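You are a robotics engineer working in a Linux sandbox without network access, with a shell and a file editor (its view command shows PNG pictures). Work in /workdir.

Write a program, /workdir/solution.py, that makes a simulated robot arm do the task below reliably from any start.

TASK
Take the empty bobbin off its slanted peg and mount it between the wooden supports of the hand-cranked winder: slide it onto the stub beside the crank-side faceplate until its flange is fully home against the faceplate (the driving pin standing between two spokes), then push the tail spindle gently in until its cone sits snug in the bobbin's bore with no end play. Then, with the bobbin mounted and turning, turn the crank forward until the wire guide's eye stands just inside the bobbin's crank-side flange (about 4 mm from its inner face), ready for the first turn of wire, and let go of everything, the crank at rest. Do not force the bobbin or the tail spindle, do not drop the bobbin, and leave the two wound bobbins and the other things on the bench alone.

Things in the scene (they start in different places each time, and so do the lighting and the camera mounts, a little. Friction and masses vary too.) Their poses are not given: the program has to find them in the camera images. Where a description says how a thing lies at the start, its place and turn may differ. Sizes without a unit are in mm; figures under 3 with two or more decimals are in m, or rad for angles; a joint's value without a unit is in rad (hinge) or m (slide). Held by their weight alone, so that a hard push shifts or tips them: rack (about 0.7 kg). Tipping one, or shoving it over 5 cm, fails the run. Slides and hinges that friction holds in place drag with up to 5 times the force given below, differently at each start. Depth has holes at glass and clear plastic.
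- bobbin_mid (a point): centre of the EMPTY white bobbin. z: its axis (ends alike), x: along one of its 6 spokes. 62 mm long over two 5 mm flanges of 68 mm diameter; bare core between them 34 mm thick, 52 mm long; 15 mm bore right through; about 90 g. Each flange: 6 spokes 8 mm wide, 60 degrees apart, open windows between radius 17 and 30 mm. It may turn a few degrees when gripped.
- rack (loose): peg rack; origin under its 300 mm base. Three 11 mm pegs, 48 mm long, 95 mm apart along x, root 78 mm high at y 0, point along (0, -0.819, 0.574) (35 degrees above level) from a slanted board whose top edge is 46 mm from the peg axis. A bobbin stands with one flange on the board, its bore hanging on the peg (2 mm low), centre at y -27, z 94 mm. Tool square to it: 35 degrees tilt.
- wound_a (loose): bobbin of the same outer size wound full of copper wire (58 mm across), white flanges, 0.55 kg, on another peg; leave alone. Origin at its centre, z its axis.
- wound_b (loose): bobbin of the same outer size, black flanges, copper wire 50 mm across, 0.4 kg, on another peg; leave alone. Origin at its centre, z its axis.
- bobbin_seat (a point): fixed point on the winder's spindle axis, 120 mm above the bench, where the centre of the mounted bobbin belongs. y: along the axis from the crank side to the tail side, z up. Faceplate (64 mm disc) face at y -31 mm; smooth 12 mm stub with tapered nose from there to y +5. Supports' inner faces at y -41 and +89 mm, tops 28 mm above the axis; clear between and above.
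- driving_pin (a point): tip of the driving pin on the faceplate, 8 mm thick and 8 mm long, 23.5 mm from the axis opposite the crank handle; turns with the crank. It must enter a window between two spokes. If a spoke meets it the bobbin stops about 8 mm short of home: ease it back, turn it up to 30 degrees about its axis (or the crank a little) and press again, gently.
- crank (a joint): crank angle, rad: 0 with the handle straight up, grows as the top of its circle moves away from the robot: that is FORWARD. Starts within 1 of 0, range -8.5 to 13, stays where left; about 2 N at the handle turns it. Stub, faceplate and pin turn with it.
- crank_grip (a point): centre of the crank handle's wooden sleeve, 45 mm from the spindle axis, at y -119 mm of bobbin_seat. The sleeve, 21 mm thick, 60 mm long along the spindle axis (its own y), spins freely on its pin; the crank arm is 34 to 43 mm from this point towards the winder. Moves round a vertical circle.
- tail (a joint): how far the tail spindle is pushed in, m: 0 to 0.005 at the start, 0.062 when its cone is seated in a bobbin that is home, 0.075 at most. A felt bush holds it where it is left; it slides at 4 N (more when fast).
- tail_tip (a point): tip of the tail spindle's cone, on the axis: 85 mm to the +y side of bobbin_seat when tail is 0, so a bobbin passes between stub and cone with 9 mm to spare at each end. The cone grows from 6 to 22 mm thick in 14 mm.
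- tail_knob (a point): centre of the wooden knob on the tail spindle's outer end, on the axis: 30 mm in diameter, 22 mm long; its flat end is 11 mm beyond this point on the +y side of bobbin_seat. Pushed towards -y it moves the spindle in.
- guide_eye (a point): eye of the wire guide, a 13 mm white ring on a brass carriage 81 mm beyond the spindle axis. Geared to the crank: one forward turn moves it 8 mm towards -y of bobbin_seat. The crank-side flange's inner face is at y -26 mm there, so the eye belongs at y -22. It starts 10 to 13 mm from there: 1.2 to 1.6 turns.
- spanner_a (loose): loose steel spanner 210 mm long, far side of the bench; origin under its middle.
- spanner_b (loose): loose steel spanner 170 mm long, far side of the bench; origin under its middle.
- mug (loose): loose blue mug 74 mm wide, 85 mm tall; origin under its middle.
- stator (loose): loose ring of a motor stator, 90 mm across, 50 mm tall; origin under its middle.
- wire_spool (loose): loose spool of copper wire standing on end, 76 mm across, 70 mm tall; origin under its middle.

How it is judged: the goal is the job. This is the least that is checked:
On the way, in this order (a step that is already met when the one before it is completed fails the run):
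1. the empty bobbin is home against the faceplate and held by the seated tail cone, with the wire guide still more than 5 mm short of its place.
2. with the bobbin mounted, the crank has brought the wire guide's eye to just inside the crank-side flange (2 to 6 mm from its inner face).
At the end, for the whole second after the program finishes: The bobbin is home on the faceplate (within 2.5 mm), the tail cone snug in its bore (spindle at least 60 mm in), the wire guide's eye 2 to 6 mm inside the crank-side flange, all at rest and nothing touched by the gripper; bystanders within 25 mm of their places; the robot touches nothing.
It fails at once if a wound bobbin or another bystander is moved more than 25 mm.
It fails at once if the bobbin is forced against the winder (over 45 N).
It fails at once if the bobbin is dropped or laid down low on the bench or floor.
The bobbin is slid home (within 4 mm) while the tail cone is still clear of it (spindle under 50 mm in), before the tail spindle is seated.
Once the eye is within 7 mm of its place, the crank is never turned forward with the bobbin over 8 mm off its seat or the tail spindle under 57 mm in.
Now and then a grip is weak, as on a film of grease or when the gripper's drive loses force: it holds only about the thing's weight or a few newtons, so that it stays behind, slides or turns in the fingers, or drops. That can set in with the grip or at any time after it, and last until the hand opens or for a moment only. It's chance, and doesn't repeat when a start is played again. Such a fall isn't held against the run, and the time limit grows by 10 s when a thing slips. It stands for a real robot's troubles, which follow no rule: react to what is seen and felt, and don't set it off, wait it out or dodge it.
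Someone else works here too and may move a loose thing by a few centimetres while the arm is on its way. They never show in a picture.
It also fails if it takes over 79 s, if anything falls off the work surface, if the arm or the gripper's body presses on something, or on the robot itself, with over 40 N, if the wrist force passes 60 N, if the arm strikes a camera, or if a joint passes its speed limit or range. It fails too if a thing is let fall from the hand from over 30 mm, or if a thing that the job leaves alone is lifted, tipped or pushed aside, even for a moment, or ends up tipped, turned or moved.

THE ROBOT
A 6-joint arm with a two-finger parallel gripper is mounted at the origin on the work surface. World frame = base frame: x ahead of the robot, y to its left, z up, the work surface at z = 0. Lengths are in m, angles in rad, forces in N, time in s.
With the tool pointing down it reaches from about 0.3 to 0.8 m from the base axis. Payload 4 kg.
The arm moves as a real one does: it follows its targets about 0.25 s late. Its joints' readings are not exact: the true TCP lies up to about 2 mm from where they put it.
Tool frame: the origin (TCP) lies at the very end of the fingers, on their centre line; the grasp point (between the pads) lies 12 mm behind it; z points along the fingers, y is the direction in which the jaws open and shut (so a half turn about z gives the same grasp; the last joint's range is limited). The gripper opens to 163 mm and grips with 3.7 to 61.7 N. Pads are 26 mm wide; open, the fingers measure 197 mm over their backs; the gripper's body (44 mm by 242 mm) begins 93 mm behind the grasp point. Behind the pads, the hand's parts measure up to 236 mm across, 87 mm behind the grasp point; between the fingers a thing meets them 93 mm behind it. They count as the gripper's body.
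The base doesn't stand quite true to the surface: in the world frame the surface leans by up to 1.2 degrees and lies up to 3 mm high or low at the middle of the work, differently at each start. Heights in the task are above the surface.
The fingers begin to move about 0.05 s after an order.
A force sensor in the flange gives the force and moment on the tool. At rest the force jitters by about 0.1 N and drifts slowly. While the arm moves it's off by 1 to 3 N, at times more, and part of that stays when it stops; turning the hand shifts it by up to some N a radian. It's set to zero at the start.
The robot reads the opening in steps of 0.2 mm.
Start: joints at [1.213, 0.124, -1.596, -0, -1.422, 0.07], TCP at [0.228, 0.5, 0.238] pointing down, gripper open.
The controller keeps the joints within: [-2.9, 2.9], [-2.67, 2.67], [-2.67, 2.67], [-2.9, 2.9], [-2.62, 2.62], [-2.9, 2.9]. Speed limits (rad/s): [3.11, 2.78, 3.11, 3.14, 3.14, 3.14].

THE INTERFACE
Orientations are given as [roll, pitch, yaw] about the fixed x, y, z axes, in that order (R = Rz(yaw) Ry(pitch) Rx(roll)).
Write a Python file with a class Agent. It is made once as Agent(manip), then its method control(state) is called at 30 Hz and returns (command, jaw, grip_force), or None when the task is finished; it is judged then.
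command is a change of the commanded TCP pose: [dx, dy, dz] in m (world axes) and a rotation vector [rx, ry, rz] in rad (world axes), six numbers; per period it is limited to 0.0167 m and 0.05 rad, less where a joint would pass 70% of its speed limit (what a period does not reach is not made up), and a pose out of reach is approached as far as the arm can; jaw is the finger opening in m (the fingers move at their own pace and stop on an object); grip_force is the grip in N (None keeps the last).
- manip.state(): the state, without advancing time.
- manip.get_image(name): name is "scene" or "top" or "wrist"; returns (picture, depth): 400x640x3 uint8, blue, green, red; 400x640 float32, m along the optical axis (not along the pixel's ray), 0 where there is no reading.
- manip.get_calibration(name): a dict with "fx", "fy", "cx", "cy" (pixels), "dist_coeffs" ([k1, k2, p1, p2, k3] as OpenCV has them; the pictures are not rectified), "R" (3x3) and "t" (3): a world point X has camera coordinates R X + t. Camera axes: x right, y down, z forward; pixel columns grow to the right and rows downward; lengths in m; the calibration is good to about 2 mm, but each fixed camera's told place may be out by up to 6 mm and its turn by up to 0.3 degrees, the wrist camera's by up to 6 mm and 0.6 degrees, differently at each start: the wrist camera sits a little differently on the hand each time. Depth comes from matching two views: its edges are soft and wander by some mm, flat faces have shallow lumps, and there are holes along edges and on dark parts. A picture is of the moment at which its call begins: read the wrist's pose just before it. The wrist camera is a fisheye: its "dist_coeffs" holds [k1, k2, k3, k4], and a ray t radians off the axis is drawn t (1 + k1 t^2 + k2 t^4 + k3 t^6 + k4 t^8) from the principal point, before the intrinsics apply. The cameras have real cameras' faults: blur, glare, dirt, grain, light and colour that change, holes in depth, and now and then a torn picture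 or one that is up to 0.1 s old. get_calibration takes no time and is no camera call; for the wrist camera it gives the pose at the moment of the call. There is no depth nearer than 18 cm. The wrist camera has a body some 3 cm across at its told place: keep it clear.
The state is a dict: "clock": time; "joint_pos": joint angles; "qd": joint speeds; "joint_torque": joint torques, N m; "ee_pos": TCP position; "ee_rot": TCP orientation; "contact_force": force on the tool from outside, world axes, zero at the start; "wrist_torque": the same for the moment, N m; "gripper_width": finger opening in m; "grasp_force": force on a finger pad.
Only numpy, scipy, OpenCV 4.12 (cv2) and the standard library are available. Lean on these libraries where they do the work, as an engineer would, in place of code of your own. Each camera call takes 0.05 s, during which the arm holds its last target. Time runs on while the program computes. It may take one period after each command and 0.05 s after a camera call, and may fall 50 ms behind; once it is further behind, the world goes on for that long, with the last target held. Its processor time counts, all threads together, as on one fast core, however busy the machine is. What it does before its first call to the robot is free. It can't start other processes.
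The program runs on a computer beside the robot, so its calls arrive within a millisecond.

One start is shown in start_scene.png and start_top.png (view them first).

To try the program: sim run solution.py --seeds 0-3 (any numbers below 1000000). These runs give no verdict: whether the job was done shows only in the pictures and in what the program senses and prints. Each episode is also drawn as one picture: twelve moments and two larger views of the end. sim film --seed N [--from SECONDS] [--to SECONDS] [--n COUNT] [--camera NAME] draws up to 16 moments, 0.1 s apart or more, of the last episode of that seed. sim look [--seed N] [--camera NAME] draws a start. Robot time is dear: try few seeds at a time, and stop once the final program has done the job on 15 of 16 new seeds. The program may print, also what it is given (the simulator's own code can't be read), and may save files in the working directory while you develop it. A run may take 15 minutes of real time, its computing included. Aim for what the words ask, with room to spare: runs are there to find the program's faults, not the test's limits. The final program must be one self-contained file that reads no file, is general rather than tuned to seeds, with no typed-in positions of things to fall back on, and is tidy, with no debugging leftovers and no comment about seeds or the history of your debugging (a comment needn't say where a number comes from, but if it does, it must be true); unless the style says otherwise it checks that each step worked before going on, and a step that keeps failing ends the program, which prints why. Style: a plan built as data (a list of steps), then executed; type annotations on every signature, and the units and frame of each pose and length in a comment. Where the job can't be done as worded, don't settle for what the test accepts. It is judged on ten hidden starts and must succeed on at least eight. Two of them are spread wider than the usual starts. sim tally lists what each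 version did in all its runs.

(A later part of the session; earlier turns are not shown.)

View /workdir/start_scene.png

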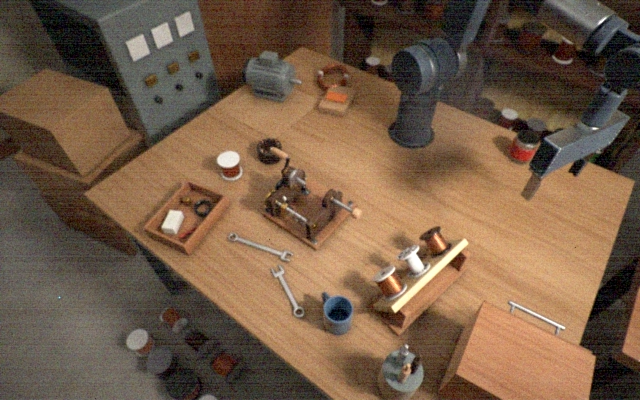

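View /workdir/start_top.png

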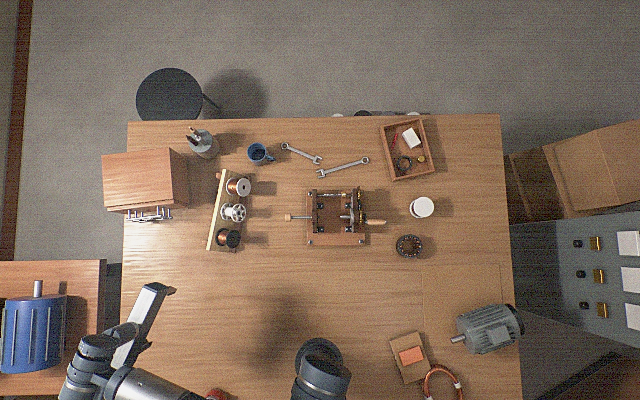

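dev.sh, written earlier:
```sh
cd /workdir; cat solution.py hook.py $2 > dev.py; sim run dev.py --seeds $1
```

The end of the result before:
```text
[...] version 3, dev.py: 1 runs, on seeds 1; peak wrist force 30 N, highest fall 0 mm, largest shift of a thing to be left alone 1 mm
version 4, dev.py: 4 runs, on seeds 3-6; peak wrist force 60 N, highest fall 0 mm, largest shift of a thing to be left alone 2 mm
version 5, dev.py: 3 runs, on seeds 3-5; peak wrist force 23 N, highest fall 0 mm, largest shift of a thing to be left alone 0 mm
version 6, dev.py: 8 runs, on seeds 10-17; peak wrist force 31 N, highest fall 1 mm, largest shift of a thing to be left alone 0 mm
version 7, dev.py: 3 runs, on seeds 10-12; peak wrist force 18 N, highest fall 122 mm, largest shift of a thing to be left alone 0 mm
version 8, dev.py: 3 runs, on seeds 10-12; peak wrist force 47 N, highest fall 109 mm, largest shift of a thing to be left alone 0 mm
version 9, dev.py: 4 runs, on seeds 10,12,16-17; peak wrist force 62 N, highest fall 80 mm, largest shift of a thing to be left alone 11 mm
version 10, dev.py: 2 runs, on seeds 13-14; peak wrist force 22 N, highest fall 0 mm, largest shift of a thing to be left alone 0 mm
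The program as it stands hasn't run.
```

```bash
cd /workdir && sed -n 340,380p solution.py; echo ......; sed -n 660,960p solution.py
```

```bash
cd /workdir && sed -n 960,1280p solution.py
```

```bash
cd /workdir && bash dev.sh 105,13
```

```text
    distances = shape(np.vstack([trial.to_local(local) for trial in trials])).reshape(len(trials), -1)
    return guess @ trials[int(np.minimum(np.abs(distances), 10).sum(axis=1).argmin())]


def sample_mask(local: Array, low: Sequence[float], high: Sequence[float], raised_z: float, count: int) -> Array:
    """Indices of points (mm) within a box, three in four of them above raised_z."""
    inside, raised = within(local, low, high), local[:, 2] > raised_z
    return np.concatenate([thin(np.flatnonzero(inside & raised), count * 3 // 4),
                           thin(np.flatnonzero(inside & ~raised), count // 4)])


def sample_winder(local: Array, count: int) -> Array:
    return sample_mask(local, (-110, -55, -135), (112, 175, 40), -85, count)


def sample_rack(local: Array, count: int) -> Array:
    return sample_mask(local, (-175, -85, -15), (175, 95, 150), 28, count)


def fit_winder_and_camera(views: Sequence[View], guess: Pose) -> tuple[Pose, Pose, float]:
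    """The winder's world pose and the wrist camera's pose within its told frame, from views taken
    with the hand turned different ways; also the share of points that fit in the worst view."""
    clouds = [view.points[view.smooth][::3] for view in views]

    def in_winder(x: Array, points: Sequence[Array]) -> list[Array]:
        from_world, mount = (guess @ nudge(x[:6])).inverse(), nudge(x[6:])
        return [(from_world @ view.camera @ mount).to_parent(p) for view, p in zip(views, points)]

    def residuals(x: Array) -> Array:
        return np.concatenate([winder_shape(np.vstack(in_winder(x, samples))), 0.1 * x[6:]])

    x = np.zeros(12)
    for scales, count in (((6, 2), 400), ((1,), 1500)):
        samples = [cloud[sample_winder(local, count)] for cloud, local in zip(clouds, in_winder(x, clouds))]
        x = robust_fit(residuals, x, scales)
    share = min(inlier_share(winder_shape(local)) for local in in_winder(x, samples))
    return guess @ nudge(x[:6]), nudge(x[6:]), share


def winder_offset(local: Array) -> tuple[Array, float]:
    """By how much (mm) the winder lies off the frame in which points (mm) are given, and the share
......
                return
            yield self.command(self.target)

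    def push(self, frame: Pose, travel: float, speed: float, max_drag: float = 0.0) -> Generator[Command, None, bool]:
        """Push along -y of a world frame at speed (mm/s), yielding sideways, towards a stop expected
        after travel (mm). Return whether a stop was felt above the drag, which is at most max_drag."""
        axis, start = -frame.R[:, 1], self.pose.p
        drags: list[float] = []
        felt = False
        for _ in range(round(10 / PERIOD)):
            gone, resistance = (self.pose.p - start) @ axis, -self.force @ axis
            drag = min(np.median(drags[-20:]), max_drag) if len(drags) > 8 else max_drag
            felt = resistance > drag + 6
            if felt or gone > travel + PUSH_OVERRUN:
                break
            if gone > 2 and (self.pose.p - self.poses[0].p) @ axis > 0.3:
                drags.append(resistance)
            pace = speed if gone < travel - 0.3 * speed - 9 else 8.0
            yield self.command(self.target.moved(pace * PERIOD * axis + self.give(frame.R.T[::2])))
        yield from self.go_slack()
        yield from self.wait(0.2)
        return felt


def backed_to(tool: Pose, height: float) -> Pose:
    """A world TCP pose drawn back along its fingers until it is at least at a world height (mm)."""
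    return tool @ shift(z=min(0.0, (height - tool.p[2]) / tool.R[2, 2]))


def comfortable(tool: Pose) -> bool:
    """Whether a grasp (TCP, world) and the stand-off before it lie well within the joints' ranges."""
    wrists = tool.to_parent(np.outer((-HAND_LENGTH, -HAND_LENGTH - STAND_OFF), Z))
    stretch = np.linalg.norm(wrists - SHOULDER, axis=1)
    heading = wrap(np.arctan2(tool.R[1, 0], tool.R[0, 0]) - np.arctan2(wrists[0, 1], wrists[0, 0]), 2 * np.pi)
    return bool(tool.R[2, 2] < -0.55 and WRIST_RANGE[0] < stretch.min() and stretch.max() < WRIST_RANGE[1]
                and np.hypot(*wrists[0, :2]) > 230 and -65 * DEG < heading < 135 * DEG)


def limited(vector: Array, length: float) -> Array:
    return vector * min(1.0, length / max(np.linalg.norm(vector), 1e-9))


# ---------------------------------------------------------------------------- the job

@dataclass(frozen=True)
class Step:
    name: str
    run: Callable[[], Motion]
    retry_from: Optional[str] = None  # the step to go back to after a failure; None: this one
    attempts: int = 4


FIND = "find the empty bobbin"
GRIP = "grip the bobbin"
CARRY = "carry the bobbin to the winder"
SEAT = "seat the tail spindle"
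CRANK = "crank the guide to its place"

# Offsets (mm, winder x and z) at which the bore is offered to the stub, one per try.
STUB_SEARCH = ((0, 0), (0, 3), (0, -3), (3, 0), (-3, 0))
# Turns of the bobbin away from the expected window, one per meeting with the driving pin.
PIN_SEARCH = tuple(angle * DEG for angle in (0, 20, -20, 10, 30, -10))


class Agent:
    def __init__(self, manip: Any) -> None:
        self.winder_outline = Outline(winder_shape, -SEAT_HEIGHT, (115, 135), np.arange(-44, 45, 4) * DEG)
        self.rack_outline = Outline(loaded_rack_shape, 0.0, (165, 80), np.arange(-80, 81, 4) * DEG)
        self.top, self.wrist = Camera(manip, "top"), Camera(manip, "wrist")
        self.arm = Arm(manip.state())
        self.start = self.arm.pose  # TCP, world
        self.first_view: Optional[View] = None  # from the top camera
        self.surroundings = np.empty((0, 3))  # mm, world: what stands on the bench besides the rack
        self.nearby: list[Array] = []  # mm, world: what the wrist camera has seen round the bobbin
        self.mount = shift()  # the wrist camera within its told frame
        self.bench = self.winder = self.rack = self.bobbin = shift()  # world, once measured
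        self.spindle = shift()  # world: the winder as seen with the hand turned for mounting
        self.peg_x: Optional[float] = None  # mm, rack x of the bobbin's peg; None: not on a peg
        self.held = shift()  # the bobbin in the tool frame
        self.grip_width = CORE_DIAMETER  # mm, the bobbin's diameter where it is gripped
        self.crank = 0.0  # rad, within one turn
        self.knob_y = 0.0  # mm, winder y
        self.entry_y = (STUB_TIP_Y + CONE_OUT_Y) / 2  # mm, winder y of the middle of the gap between stub and cone
        self.stub_misses = self.pin_misses = 0
        self.plan = [
            Step("survey the bench", self.survey),
            Step("measure the winder", self.measure_winder, "survey the bench"),
            Step(FIND, self.find_bobbin),
            Step("make room in front of the peg", self.make_room),
            Step(GRIP, self.grip_bobbin),
            Step("lift the bobbin out", self.lift_bobbin),
            Step(CARRY, self.carry_bobbin),
            Step("slide the bobbin home", self.slide_home, CARRY, attempts=len(STUB_SEARCH)),
            Step("let go of the bobbin", self.release_bobbin, GRIP),
            Step(SEAT, self.seat_tail),
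            Step(CRANK, self.crank_guide),
            Step("check the guide", self.check_guide, CRANK),
            Step("check the mounting", self.check_mounting, SEAT),
        ]
        self.commands = self.execute()

    def control(self, state: dict[str, Any]) -> Optional[Command]:
        self.arm.update(state)
        return next(self.commands, None)

    def execute(self) -> Motion:
        names = [step.name for step in self.plan]
        failures = dict.fromkeys(names, 0)
        index = 0
        while index < len(self.plan):
            step = self.plan[index]
            try:
                yield from step.run()
                print(f"{self.arm.clock:5.1f} s  done: {step.name}")
                index += 1
            except StepFailed as failure:
                print(f"{self.arm.clock:5.1f} s  failed to {step.name}: {failure}")
                failures[step.name] += 1
                if failures[step.name] >= step.attempts:
                    print(f"Giving up: could not {step.name}: {failure}")
                    return
                index = names.index(FIND if isinstance(failure, BobbinLost) else step.retry_from or step.name)

    # -- shared moves and measurements

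    def over_winder(self, x: float, y: float, z: float, tilt: float = 0.0) -> Pose:
        """The world pose of a TCP at a point of the winder frame (mm), pointing down and by tilt to the tail."""
        return self.winder @ shift(x, y, z) @ turn(tilt * X) @ DOWN

    def let_go(self, width: float) -> Motion:
        """Open the jaws to width (mm), if they are shut, and rise clear of the winder and the rack."""
        if self.arm.jaw == 0:
            self.arm.grip = SLACK_GRIP  # lets any strain ease off before the jaws part
            yield from self.arm.wait(0.2)
            yield from self.arm.open_to(width)
        yield from self.arm.back_out(self.winder.p[2] + 75)

    def look_from(self, tool: Pose, jaw: float = JAW_OPEN) -> Generator[Command, None, View]:
        """Take a wrist picture with the TCP at a world pose and the jaws at a width (mm)."""
        self.arm.jaw = jaw
        yield from self.arm.move(tool, rest=5)
        return self.wrist.take()

    def world_points(self, view: View, mask: Array) -> Array:
        return (view.camera @ self.mount).to_parent(view.points[mask])

    def seen_winder(self, view: View) -> Pose:
        """The winder's world pose as one wrist view has it. What is left of the camera's and the
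        arm's errors then cancels for as long as the hand is turned as it was for that view."""
        offset, share = winder_offset(self.winder.to_local(self.world_points(view, view.smooth)[::3]))
        require(share > 0.7 and np.linalg.norm(offset) < 8, "the picture does not match the winder")
        return self.winder @ shift(*offset)

    def look_at_winder(self, y: float, tilt: float, pictures: int = 1) -> Generator[Command, None, Array]:
        """The points (mm, winder frame) seen with the TCP above the spindle at winder y (mm)."""
        views = [(yield from self.look_from(self.over_winder(15, y, 105, tilt)))]
        for _ in range(pictures - 1):
            yield from self.arm.wait(PERIOD)
            views.append(self.wrist.take())
        return self.seen_winder(views[-1]).to_local(np.vstack([self.world_points(v, v.valid) for v in views]))

    def fit_rack(self, view: View) -> None:
        """Update the rack's pose from a wrist view; it may have been moved since the last one."""
        points = self.world_points(view, view.smooth)[::3]
        points = points[~within(self.winder.to_local(points), (-110, -160, -112), (115, 135, 70))]
        raised = points[within(self.rack.to_local(points), (-220, -140, 28), (220, 140, 150))]
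        require(len(raised) > 300, "the rack is not in sight")
        rack = best_planar_shift(loaded_rack_shape, self.rack, raised)
        for shape, scales in ((loaded_rack_shape, (5,)), (rack_shape, (1.5,))):
            sample = points[sample_rack(rack.to_local(points), 1200)]
            rack = fit_pose(shape, rack, sample, scales)
        share = inlier_share(rack_shape(rack.to_local(sample)))
        require(share > 0.55, "the picture does not match the rack")
        self.rack = rack

    def check_held(self, axial_only: bool) -> tuple[View, bool]:
        """Make sure that the bobbin is still in the hand, and follow it if it has slipped. Return the
        wrist view and whether it had."""
        self.require_held()
        view = self.wrist.take()
        tool = (view.camera @ self.mount).inverse() @ self.arm.pose
        axis = self.held.R[:, 1]
        expected = np.array([self.held.p[0], self.held.p[2], np.arctan2(-axis[2], axis[0]) / DEG])
        measured, contrast = measure_held_bobbin(view, self.wrist, tool, expected, axial_only)
        x, z, tilt = slip = measured - expected
        if contrast > 0.15 and (np.abs(slip) > (2.0, 3.5, 3.5)).any():
            print(f"The bobbin has slipped by {np.hypot(x, z):.0f} mm and {abs(tilt):.0f} degrees.")
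            self.held = Pose(turn(tilt * DEG * Y).R @ self.held.R, self.held.p + (x, 0, z))
            return view, True
        if contrast > 0.15:
            self.held = self.held.moved(x * X)  # the picture is at its most exact along the axis
        return view, False

    def easiest_roll(self, spoke: float) -> float:
        """Of the six turns of the held bobbin about the spindle that put a spoke at an angle from
        straight up, the one that is easiest for the arm."""
        hand = np.arctan2(-self.held.R[2, 0], -self.held.R[2, 2])  # round the bobbin's axis, from a spoke
        if self.grip_width > CORE_DIAMETER:  # fingers on the rim straddle the tail support
            return np.clip(wrap(spoke + hand, SPOKE_PITCH), -14 * DEG, 14 * DEG) - hand
        easiest = np.clip(540 - np.linalg.norm(self.winder.p[:2]), -100, 100) * 0.1 * DEG - hand
        return easiest + wrap(spoke - easiest, SPOKE_PITCH)

    def entry_pose(self, z: float = 0.0) -> Pose:
        """The TCP's world pose that puts the held bobbin at winder z (mm) in the gap between stub and
        cone, along the spindle and with a window towards the driving pin."""
        roll = self.easiest_roll(self.crank + SPOKE_PITCH / 2 + PIN_SEARCH[self.pin_misses % len(PIN_SEARCH)])
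        dx, dz = STUB_SEARCH[self.stub_misses % len(STUB_SEARCH)]
        return self.spindle @ shift(dx, self.entry_y, z + dz) @ turn(roll * Y) @ self.held.inverse()

    def held_in_winder(self) -> Array:
        """The held bobbin's centre (mm, winder frame)."""
        return self.spindle.to_local((self.arm.pose @ self.held).p)

    def held_on_spindle(self) -> bool:
        return bool(within(self.held_in_winder(), (-10, -10, -10), (10, self.entry_y + 10, 10)))

    def read_guide(self) -> Generator[Command, None, float]:
        """Stand clear, read the crank's angle, and return the eye's winder y (mm)."""
        yield from self.let_go(HANDLE_DIAMETER + 24)
        local = yield from self.look_at_winder(-55, 8 * DEG, pictures=3)
        self.crank = measure_crank(local)
        return measure_eye(local)

    def push_knob(self, stop_y: float) -> Generator[Command, None, bool]:
        """Grip the knob, push it towards a stop at winder y (mm), let go and measure where it is.
        Return whether a stop was felt."""
        arm = self.arm
        yield from self.let_go(KNOB_DIAMETER + 16)
        arm.jaw = KNOB_DIAMETER + 16
        yield from arm.move(self.over_winder(0, self.knob_y, 55), rest=40)
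        yield from arm.reach(self.over_winder(0, self.knob_y, -12))
        yield from arm.close_on(KNOB_DIAMETER, 40)
        felt = yield from arm.push(self.winder, self.knob_y - stop_y, 28, TAIL_MAX_DRAG)
        yield from self.let_go(KNOB_DIAMETER + 16)
        self.knob_y = measure_knob((yield from self.look_at_winder(30, 15 * DEG)))
        return felt

    def push_cone_out(self, cone_y: float) -> Motion:
        """Push the tail spindle out from winder y (mm) with a spoke of the held bobbin, which is
        tilted so that its other flange passes over the stub."""
        arm = self.arm
        print(f"The cone is {CONE_OUT_Y - cone_y:.0f} mm into the gap; pushing it back.")
        roll = self.easiest_roll(0.0)
        at_tip = self.spindle @ shift(y=cone_y - 6) @ turn(-17 * DEG * X) @ shift(0, -31, 27) @ turn(roll * Y)
        tool = at_tip @ self.held.inverse()
        yield from arm.move(tool.moved(40 * Z), rest=30)
        yield from arm.reach(tool)
        arm.grip = 60.0
        travel = CONE_OUT_Y - 2.5 - PUSH_OVERRUN - (cone_y - 6)
        yield from arm.push(self.winder @ turn(np.pi * Z), travel, 20, TAIL_MAX_DRAG)
        yield from arm.move(arm.target.moved(-12 * self.winder.R[:, 1]), limit=30)
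        yield from arm.move(arm.target.moved(40 * Z), limit=30)

    def grasp_options(self) -> tuple[list[Pose], float]:
        """TCP poses (world) for gripping the bobbin, the best first, and its diameter there (mm).
        The grip is on the core, or on the upper flange's rim if the bobbin stands on end."""
        axis = self.bobbin.R[:, 1]
        if stands_on_end(self.bobbin):
            top_up = self.bobbin @ turn((axis[2] < 0) * np.pi * Z)
            # These approaches put a window at the driving pin with the hand about upright.
            rolls = [(k - 0.5) * SPOKE_PITCH - self.crank + off * DEG
                     for off in (0, 10, -10, 18, -18) for k in range(6)]
            options = [top_up @ turn(roll * Y) @ shift(y=28.5) @ turn(-50 * DEG * X) @ shift(z=-10) @ DOWN
                       for roll in rolls]
            return [tool for tool in options if comfortable(tool)], 2 * FLANGE_RADIUS
        across = np.cross(axis, Z) / np.linalg.norm(np.cross(axis, Z))
        upright = Pose(np.column_stack([across, axis, np.cross(across, axis)]), self.bobbin.p)
        if self.peg_x is None:
            ways = product(np.array([0, 15, -15, 30, -30, 45, -45]) * DEG, (0, -12, 12), (0, np.pi))
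        else:
            # Pads square to a spoke or a window meet the core without turning it.
            spoke = upright.R.T @ self.bobbin.R[:, 2]
            square = wrap(np.arctan2(spoke[0], spoke[2]), SPOKE_PITCH / 2)
            ways = product((square, *np.array([0, -12, 12, -24, 24]) * DEG), (0, 6, 12), (0,))
        options = [upright @ turn(flip * Z) @ turn(roll * Y) @ turn(lean * DEG * X) @ shift(z=-GRIP_DEPTH) @ DOWN
                   for roll, lean, flip in ways]
        return [tool for tool in options if comfortable(tool)], CORE_DIAMETER

    def choose_grasp(self) -> Pose:
        """The first grasp (TCP, world) that keeps the hand clear of the obstacles, else the roomiest."""
        options, self.grip_width = self.grasp_options()
        require(options, "the bobbin lies out of reach")
        obstacles = self.obstacles()
        clearances = []
        for tool in options:
            clearances.append(np.sort(hand_shape(tool.to_local(obstacles), self.grip_width + JAW_GAP))[3])
            if clearances[-1] > 0:
                break
        require(max(clearances) > -4, "there is no room for the hand round the bobbin")
        return options[int(np.argmax(clearances))]

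    def require_held(self) -> None:
        if not self.arm.holds(self.grip_width):
            raise BobbinLost(f"the bobbin has left the jaws, which are at {self.arm.width:.0f} mm")

    # -- steps

    def survey(self) -> Motion:
        """Find the winder and the rack roughly, from the top camera."""
        if self.first_view is not None:
            yield from self.arm.move(self.start, rest=30)
```

```text
            yield from self.arm.move(self.start, rest=30)
        view = self.first_view = self.top.take()
        points = view.camera.to_parent(view.points[view.valid])
        self.bench = bench_frame(points)
        self.winder, winder_error = self.winder_outline.find(points, self.bench)
        self.rack, rack_error = self.rack_outline.find(points, self.bench)
        require(max(winder_error, rack_error) < 38, "the winder and the rack were not both found")
        standing = within(self.bench.to_local(points), (-200, -800, 30), (1000, 800, 220))
        on_rack = within(self.rack.to_local(points), (-175, -100, 0), (175, 95, 220))
        self.surroundings = points[standing & ~on_rack]

    def measure_winder(self) -> Motion:
        """Fit the winder and the wrist camera's mount together, and read the crank and the tail."""
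        views = []
        across = self.winder @ shift(-25, 25, TRAVEL_Z) @ turn(-12 * DEG * Y) @ turn(np.pi * X)
        for tool, jaw in ((self.over_winder(0, 80, 85, -30 * DEG), JAW_OPEN),
                          (across, 20.0),  # open fingers would hide the handle and the knob
                          (self.over_winder(0, -40, TRAVEL_Z, 28 * DEG), JAW_OPEN)):
            views.append((yield from self.look_from(tool, jaw)))
        self.winder, self.mount, share = fit_winder_and_camera(views, self.winder)
        require(share > 0.6, "the pictures do not match the winder")
        self.spindle = self.winder
        local = self.winder.to_local(self.world_points(views[1], views[1].valid))
        self.crank, self.knob_y = measure_crank(local), measure_knob(local)

    def find_bobbin(self) -> Motion:
        """Find the bobbin on its peg by its spokes, or wherever it has slipped to."""
        yield from self.let_go(self.grip_width + JAW_GAP)
        view = yield from self.look_from(self.rack @ shift(0, -170, 225) @ turn(25 * DEG * X) @ DOWN)
        self.fit_rack(view)
        self.nearby = []
        points = self.world_points(view, view.valid)
        spokes = {x: spoke_angle((self.rack @ on_peg(x)).to_local(points)) for x in PEG_XS}
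        self.peg_x = max(spokes, key=lambda x: spokes[x][1])
        angle, strength = spokes[self.peg_x]
        if strength > 0.4:
            self.bobbin = self.rack @ on_peg(self.peg_x) @ turn(angle * Y)
        else:
            self.peg_x = None
            self.note_obstacles(view)
            yield from self.find_loose_bobbin()

    def find_loose_bobbin(self) -> Motion:
        """Look from the top for something white that was not there at first, then look closely."""
        yield from self.arm.move(self.start, rest=100)
        view = self.top.take()
        points = view.camera.to_parent(view.points)
        gain = cv2.GaussianBlur(whiteness(view.image), (0, 0), 1.5) - cv2.dilate(
            cv2.GaussianBlur(whiteness(self.first_view.image), (0, 0), 1.5), np.ones((3, 3), np.uint8))
        raised = view.valid & within(self.bench.to_local(points), (100, -700, 15), (1000, 700, 170))
        for x in PEG_XS:
            raised &= np.linalg.norm(points - (self.rack @ on_peg(x) @ shift(y=-25)).p, axis=2) > 38
        blob = cv2.GaussianBlur(((gain - np.median(gain) > 0.45) & raised).astype(np.float32), (0, 0), 6)
        _, density, _, (col, row) = cv2.minMaxLoc(blob)
        require(density > 0.1, "the bobbin is neither on the rack nor anywhere in sight")
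        window = np.s_[max(row - 8, 0):row + 9, max(col - 8, 0):col + 9]
        spot = np.median(points[window][raised[window]], axis=0)
        station = spot[:2] * np.clip(np.hypot(*spot[:2]), 340, 740) / np.hypot(*spot[:2])
        above = Pose(DOWN.R, np.append(station, self.winder.p[2] + TRAVEL_Z)) @ shift(x=-20)
        view = yield from self.look_from(above)
        self.fit_bobbin(view, spot)
        self.note_obstacles(view)

    def fit_bobbin(self, view: View, spot: Array) -> None:
        """Measure a bobbin that is off its peg, near a world point (mm)."""
        white = whiteness(view.image)
        points = self.world_points(view, view.smooth & (white > np.median(white) + 0.45))
        points = points[np.linalg.norm(points - spot, axis=1) < 70]
        points = points[winder_shape(self.winder.to_local(points)) > 8]
        if len(points) < 150:
            raise BobbinLost("the bobbin is not where it seemed to be")
        bobbin, share = fit_loose_bobbin(points)
        if share < 0.7:
            raise BobbinLost("what lies there does not look like the bobbin")
        if stands_on_end(bobbin):
            # A flat face leaves the fit free to slide, so the axis is taken from the face's extent.
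            bobbin = bobbin @ turn((bobbin.R[2, 1] > 0) * np.pi * Z)
            seen = self.world_points(view, view.valid)
            local = bobbin.to_local(seen)
            face = local[(np.abs(local[:, 1] + 31) < 2.5) & (np.hypot(local[:, 0], local[:, 2]) < 48)]
            bobbin = bobbin @ shift(*np.percentile(face, (1, 99), axis=0).mean(axis=0) * (1, 0, 1))
            bobbin = bobbin @ turn(spoke_angle(bobbin.to_local(seen))[0] * Y)
        self.bobbin = bobbin

    def note_obstacles(self, view: View) -> None:
        """Add what a wrist view shows above the bench to the things that the hand has to keep clear of."""
        points = self.world_points(view, view.smooth)
        self.nearby.append(thin(points[self.winder.to_local(points)[:, 2] > 8 - SEAT_HEIGHT], 6000))

    def obstacles(self) -> Array:
        """World points (mm) of everything round the bobbin but the bobbin itself."""
        distant = self.surroundings[np.linalg.norm(self.surroundings - self.bobbin.p, axis=1) > 150]
        points = np.vstack([distant, *self.nearby])
        points = points[np.linalg.norm(points - self.bobbin.p, axis=1) < 400]
        return points[bobbin_shape(self.bobbin.to_local(points)) > 8]

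    def way_out(self) -> tuple[Array, Array]:
        """How a bobbin just gripped gets clear of what is round it: the shortest level shift (mm, world)
        after which it can rise, and the world shift per mm of rise: upright or back along the fingers."""
        tool, points = self.arm.target, self.obstacles()
        points = thin(points[(np.linalg.norm(points - self.bobbin.p, axis=1) < 220)
                             & (points[:, 2] > self.bobbin.p[2] - 22)], 2000)
        in_hand, in_bobbin = tool.to_local(points), self.bobbin.to_local(points)
        levels = [np.zeros(3)] + [length * turn(heading * DEG * Z).R[:, 0]
                                  for length, heading in product((20, 40, 65), range(0, 360, 45))]
        ways = list(product(levels, (Z, tool.R[:, 2] / tool.R[2, 2])))
        clearances = []
        for level, rise in ways:
            path = np.vstack([np.linspace(level / 3, level, 3), level + np.arange(15, 110, 15)[:, None] * rise])
            distances = [np.minimum(hand_shape(in_hand - step @ tool.R, self.grip_width),
                                    bobbin_shape(in_bobbin - step @ self.bobbin.R) - 7) for step in path]
            clearances.append(np.min(distances, initial=np.inf))
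            if clearances[-1] > 0:
                break
        return ways[int(np.argmax(clearances))]

    def knob_clearance(self, knob_y: float) -> float:
        """How near (mm) the bobbin passes a knob at winder y (mm) when drawn off its peg and raised."""
        rings = [turn(angle * Y).to_parent(np.array([[15, -11, 0], [15, 0, 0], [15, 10, 0], [8, 11, 0]]))
                 for angle in np.arange(0, 360, 15) * DEG]
        knob = self.winder.to_parent(np.vstack(rings) + knob_y * Y)
        hanging = self.rack @ on_peg(self.peg_x)
        path = [hanging @ shift(y=-drawn) for drawn in np.linspace(0, PEG_DRAW, 19)]
        path += [path[-1].moved(height * Z) for height in range(3, 45, 3)]
        return float(min(bobbin_shape(pose.to_local(knob)).min() for pose in path))

    def make_room(self) -> Motion:
        """Push the tail spindle part of the way in if its knob would trap the bobbin on the peg."""
        if self.peg_x is None or self.knob_clearance(self.knob_y) > 3:
            return
        places = [y for y in np.arange(self.knob_y, KNOB_SEATED_Y + 22, -2) if self.knob_clearance(y) > 6]
        require(places, "the winder stands too close to the peg")
        print(f"The tail knob is in the bobbin's way; pushing it in by {self.knob_y - places[0]:.0f} mm.")
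        yield from self.push_knob(places[0] + PUSH_OVERRUN)
        require(self.knob_clearance(self.knob_y) > 3, "the knob is still in the way")

    def grip_bobbin(self) -> Motion:
        """Look once more from just above the grasp, then grip the bobbin."""
        arm = self.arm
        if arm.jaw == 0:
            yield from arm.open_to(self.grip_width + JAW_GAP)
        yield from arm.back_out(self.bobbin.p[2] + 60)
        for _ in range(3):
            expected = self.bobbin
            hover = self.choose_grasp() @ shift(z=-STAND_OFF)
            if self.peg_x is None:
                view = yield from self.look_from(backed_to(hover, self.winder.p[2] + 70), 130)
                self.fit_bobbin(view, expected.p)
            else:
                view = yield from self.look_from(hover, 100)
                on_rack = self.rack.inverse() @ expected
                self.fit_rack(view)
                self.bobbin = self.rack @ on_rack
                core = self.bobbin.to_local(self.world_points(view, view.smooth))
                core = core[within(core, (-30, -20, -30), (30, 10, 30))]
                if inlier_share(bobbin_shape(core)) < 0.7:
                    raise BobbinLost("the bare core is not on its peg")
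            if np.linalg.norm(self.bobbin.p - expected.p) < 12:
                break
            self.nearby = []
        else:
            raise StepFailed("the bobbin keeps moving")
        self.note_obstacles(view)
        grasp = self.choose_grasp()
        arm.jaw = self.grip_width + JAW_GAP
        if separation(grasp @ shift(z=-STAND_OFF), hover) > 40:
            yield from arm.move(backed_to(grasp, arm.target.p[2]), rest=20)
        yield from arm.move(grasp @ shift(z=-75))
        yield from arm.reach(grasp)
        held = arm.pose.inverse() @ self.bobbin
        yield from arm.close_on(self.grip_width, 35)
        if held.R[0, 1] < 0:
            held = held @ turn(np.pi * Z)
        self.held = Pose(held.R, held.p * (1, 0, 1))  # the pads centre it across the jaws
        self.stub_misses = self.pin_misses = 0

    def lift_bobbin(self) -> Motion:
        """Draw the bobbin off its peg, if it is on one, and raise it."""
        arm = self.arm
        if self.peg_x is not None:
            board = self.rack @ BOARD
            yield from arm.move(arm.target.moved(1.5 * board.R[:, 2]))  # so that the bore no longer hangs on the peg
            for _ in range(3):
                drawn = -31 - board.to_local((arm.target @ self.held).p)[1]
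                yield from arm.move(arm.target.moved((drawn - PEG_DRAW) * board.R[:, 1]), 90, limit=14, rest=30)
                _, slipped = self.check_held(axial_only=True)
                if not slipped:
                    break
            self.peg_x = None
            yield from arm.move(arm.target.moved((self.winder.p[2] + TRAVEL_Z - arm.target.p[2]) * Z), 250, limit=14)
        elif not self.held_on_spindle():
            level, rise = self.way_out()
            if level.any():
                yield from arm.move(arm.target.moved(4 * Z))
                yield from arm.move(arm.target.moved(level), 100, limit=10, rest=30)
            height = self.winder.p[2] + TRAVEL_Z + 15 - (arm.target @ self.held).p[2]
            yield from arm.move(arm.target.moved(100 * rise), 160, limit=10)
            yield from arm.move(arm.target.moved((height - 100) * Z))
            heading = np.arctan2(arm.target.R[1, 0], arm.target.R[0, 0])
            yield from arm.move(Pose((turn(heading * Z) @ turn(np.pi * X)).R, arm.target.p), rest=60)
        self.require_held()

    def carry_bobbin(self) -> Motion:
        """Bring the bobbin above the gap between stub and cone, check both, and lower it into the gap."""
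        arm = self.arm
        _, y, z = self.held_in_winder()
        if self.held_on_spindle():
            yield from arm.move(arm.target.moved((self.entry_y - y) * self.winder.R[:, 1]), 60, limit=30, rest=20)
        if z < HOVER_Z - 20:
            yield from arm.move(arm.target.moved((HOVER_Z - z) * self.winder.R[:, 2]), 200)
        for _ in range(5):
            yield from arm.move(self.entry_pose(HOVER_Z), rest=6)
            view, slipped = self.check_held(axial_only=False)
            if slipped:
                continue
            seen = self.seen_winder(view)
            self.spindle = self.winder @ shift(*self.winder.to_local(seen.p) * (1, 0, 1))  # the view says little of y
            cone_y = measure_cone(self.spindle.to_local(self.world_points(view, view.valid)))
            if cone_y > CONE_CLEAR_Y:
                break
            yield from self.push_cone_out(cone_y)
        else:
            raise StepFailed("the bobbin does not keep still in the hand, or the gap stays too narrow")
        self.entry_y = (STUB_TIP_Y + cone_y) / 2
        yield from arm.reach(self.entry_pose())
        self.require_held()

    def slide_home(self) -> Motion:
        """Slide the bobbin along the stub to the faceplate, turning it if a spoke meets the pin."""
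        arm = self.arm
        along = self.winder.R[:, 1]
        arm.tare()
        previous = self.entry_y
        for _ in range(len(PIN_SEARCH) + 2):
            felt = yield from arm.push(self.winder, self.held_in_winder()[1], 18)
            sideways = arm.force - (arm.force @ along) * along
            self.check_held(axial_only=True)
            y = self.held_in_winder()[1]
            if y < (5.0 if felt else HOME_TOLERANCE):  # a spoke on the pin stops it 8 mm short
                return
            if y < 14:
                print(f"A spoke has met the driving pin {y:.0f} mm short of home; turning the bobbin.")
                self.pin_misses += 1
                yield from arm.move(arm.target.moved((self.entry_y - y) * along), 100, limit=30, rest=30)
                yield from arm.reach(self.entry_pose())
                y = self.entry_y
            elif y < previous - 1 and np.linalg.norm(sideways) > 2:
                # The stub's tapered nose pushes the way the bore has to go.
                yield from arm.move(arm.target.moved(limited(sideways, 1.3) + 2 * along), limit=30, rest=15)
            else:
                self.stub_misses += 1
                raise StepFailed(f"the bobbin stopped {y:.0f} mm short, at the stub")
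            previous = y
        raise StepFailed("no turn of the bobbin lets the driving pin in")

    def release_bobbin(self) -> Motion:
        """Leave the bobbin on the stub and check that it is home."""
        yield from self.let_go(2 * FLANGE_RADIUS + JAW_GAP)
        local = yield from self.look_at_winder(25, 20 * DEG)
        bobbin = measure_mounted_bobbin(local)
        if bobbin is None:
            raise BobbinLost("the bobbin is not on the stub")
        self.bobbin, self.nearby = self.winder @ bobbin, []
        require(bobbin.p[1] < HOME_TOLERANCE, f"the bobbin is {bobbin.p[1]:.0f} mm short of home")
        self.knob_y = measure_knob(local)

    def seat_tail(self) -> Motion:
        """Push the tail spindle in until its cone is felt to seat in the bore."""
        if self.knob_y < KNOB_SEATED_Y + 0.5:
            return
        felt = yield from self.push_knob(KNOB_SEATED_Y)
        short = self.knob_y - KNOB_SEATED_Y
        require(short < (1.5 if felt else 0.5), f"the spindle is {short:.1f} mm short")

    def crank_guide(self) -> Motion:
        """Turn the crank by as much as the eye's place asks for."""
        arm = self.arm
        eye_y = yield from self.read_guide()
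        start = self.crank
        if abs(eye_y - EYE_GOAL_Y) < EYE_TOLERANCE:
            return
        grasp = self.over_winder(*(handle_centre(start) - GRIP_DEPTH * Z))
        arm.jaw = HANDLE_DIAMETER + 24
        yield from arm.move(self.over_winder(*handle_centre(start)[:2], 75), rest=40)
        yield from arm.reach(grasp)
        yield from arm.close_on(HANDLE_DIAMETER, 25)
        sweep = 1.04 * (eye_y - EYE_GOAL_Y) / EYE_LEAD  # the eye is seen to travel a little less than geared
        angle, done, rate = start, 0.0, 0.0
        while done < abs(sweep):
            if not (arm.holds(HANDLE_DIAMETER) and arm.grips_firmly()) or np.linalg.norm(arm.force) > 38:
                yield from arm.go_slack()
                raise StepFailed("the handle has slipped in the fingers")
            rate = min(1.4, rate + 2 * PERIOD, 2 * np.sqrt(abs(sweep) - done) + 0.05)  # rad/s
            done += rate * PERIOD
            before, angle = angle, start + np.copysign(done, sweep)
            hand = self.winder.to_local(arm.pose.p) * (1, 0, 1) + GRIP_DEPTH * Z
            constrained = np.array([hand / np.linalg.norm(hand), Y]) @ self.winder.R.T
            step = self.winder.R @ (handle_centre(angle) - handle_centre(before))
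            yield arm.command(arm.target.moved(step + 0.4 * arm.give(constrained, 4.0)))
        yield from arm.wait(0.45)

    def check_guide(self) -> Motion:
        """Let go of the crank and check the eye's place."""
        eye_y = yield from self.read_guide()
        print(f"The eye is {eye_y - EYE_GOAL_Y + 4:.1f} mm inside the flange.")
        require(abs(eye_y - EYE_GOAL_Y) < EYE_TOLERANCE, "the eye is not in its place")

    def check_mounting(self) -> Motion:
        """Stand clear and check that the bobbin is still home and the tail spindle still seated."""
        local = yield from self.look_at_winder(20, 15 * DEG)
        bobbin, self.knob_y = measure_mounted_bobbin(local), measure_knob(local)
        require(bobbin is not None and bobbin.p[1] < HOME_TOLERANCE, "the bobbin is not home")
        require(self.knob_y < KNOB_SEATED_Y + 1.5, "the tail spindle is not seated")
        print(f"The bobbin is {bobbin.p[1]:.1f} mm from home, the tail spindle "
              f"{self.knob_y - KNOB_SEATED_Y:.1f} mm from its seat.")
```

```text
seed 105: ran (39.11 s, 0.24 s of it while the program computed)
  peaks (forces smoothed over 0.04 s; joint_speed as a share of its limit): {'wrist_N': 29.58, 'joint_speed': 0.57}
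  printed:
      0.0 s  done: survey the bench
    /workdir/data/r_448_-78.pkl
      7.7 s  done: measure the winder
      9.4 s  done: find the empty bobbin
    The tail knob is in the bobbin's way; pushing it in by 30 mm.
     17.8 s  done: make room in front of the peg
     22.1 s  done: grip the bobbin
     24.1 s  done: lift the bobbin out
    The cone is 12 mm into the gap; pushing it back.
     27.7 s  failed to carry the bobbin to the winder: the hand met something with over 10 N
    The cone is 14 mm into the gap; pushing it back.
     31.0 s  failed to carry the bobbin to the winder: the hand met something with over 10 N
    The cone is 14 mm into the gap; pushing it back.
     34.4 s  failed to carry the bobbin to the winder: the hand met something with over 10 N
    The cone is 14 mm into the gap; pushing it back.
     37.8 s  failed to carry the bobbin to the winder: the hand met something with over 10 N
    Giving up: could not carry the bobbin to the winder: the hand met something with over 10 N
    q range [-0.49 -0.42 -2.14 -0.47 -1.79 -2.1 ] [ 1.21  0.56 -1.36  0.45 -1.17  0.07]
seed 13: ran (44.57 s, 0.2 s of it while the program computed)
  peaks (forces smoothed over 0.04 s; joint_speed as a share of its limit): {'wrist_N': 25.43, 'joint_speed': 0.57}
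  printed:
      0.0 s  done: survey the bench
    /workdir/data/r_583_7.pkl
      7.8 s  done: measure the winder
      9.5 s  done: find the empty bobbin
    The tail knob is in the bobbin's way; pushing it in by 20 mm.
     18.7 s  done: make room in front of the peg
     23.0 s  done: grip the bobbin
     25.0 s  done: lift the bobbin out
    The cone is 8 mm into the gap; pushing it back.
     29.2 s  failed to carry the bobbin to the winder: the hand met something with over 10 N
    The cone is 8 mm into the gap; pushing it back.
     33.8 s  failed to carry the bobbin to the winder: the hand met something with over 10 N
    The cone is 9 mm into the gap; pushing it back.
     38.5 s  failed to carry the bobbin to the winder: the hand met something with over 10 N
    The cone is 9 mm into the gap; pushing it back.
     43.3 s  failed to carry the bobbin to the winder: the hand met something with over 10 N
    Giving up: could not carry the bobbin to the winder: the hand met something with over 10 N
    q range [-0.28 -0.13 -2.15 -0.51 -1.93 -1.84] [ 1.21  0.98 -0.68  0.49 -0.71  0.24]
seed 13 drawn, picture: /workdir/pics/film_32_13.png
seed 105 drawn, picture: /workdir/pics/film_32_105.png
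2 run
```

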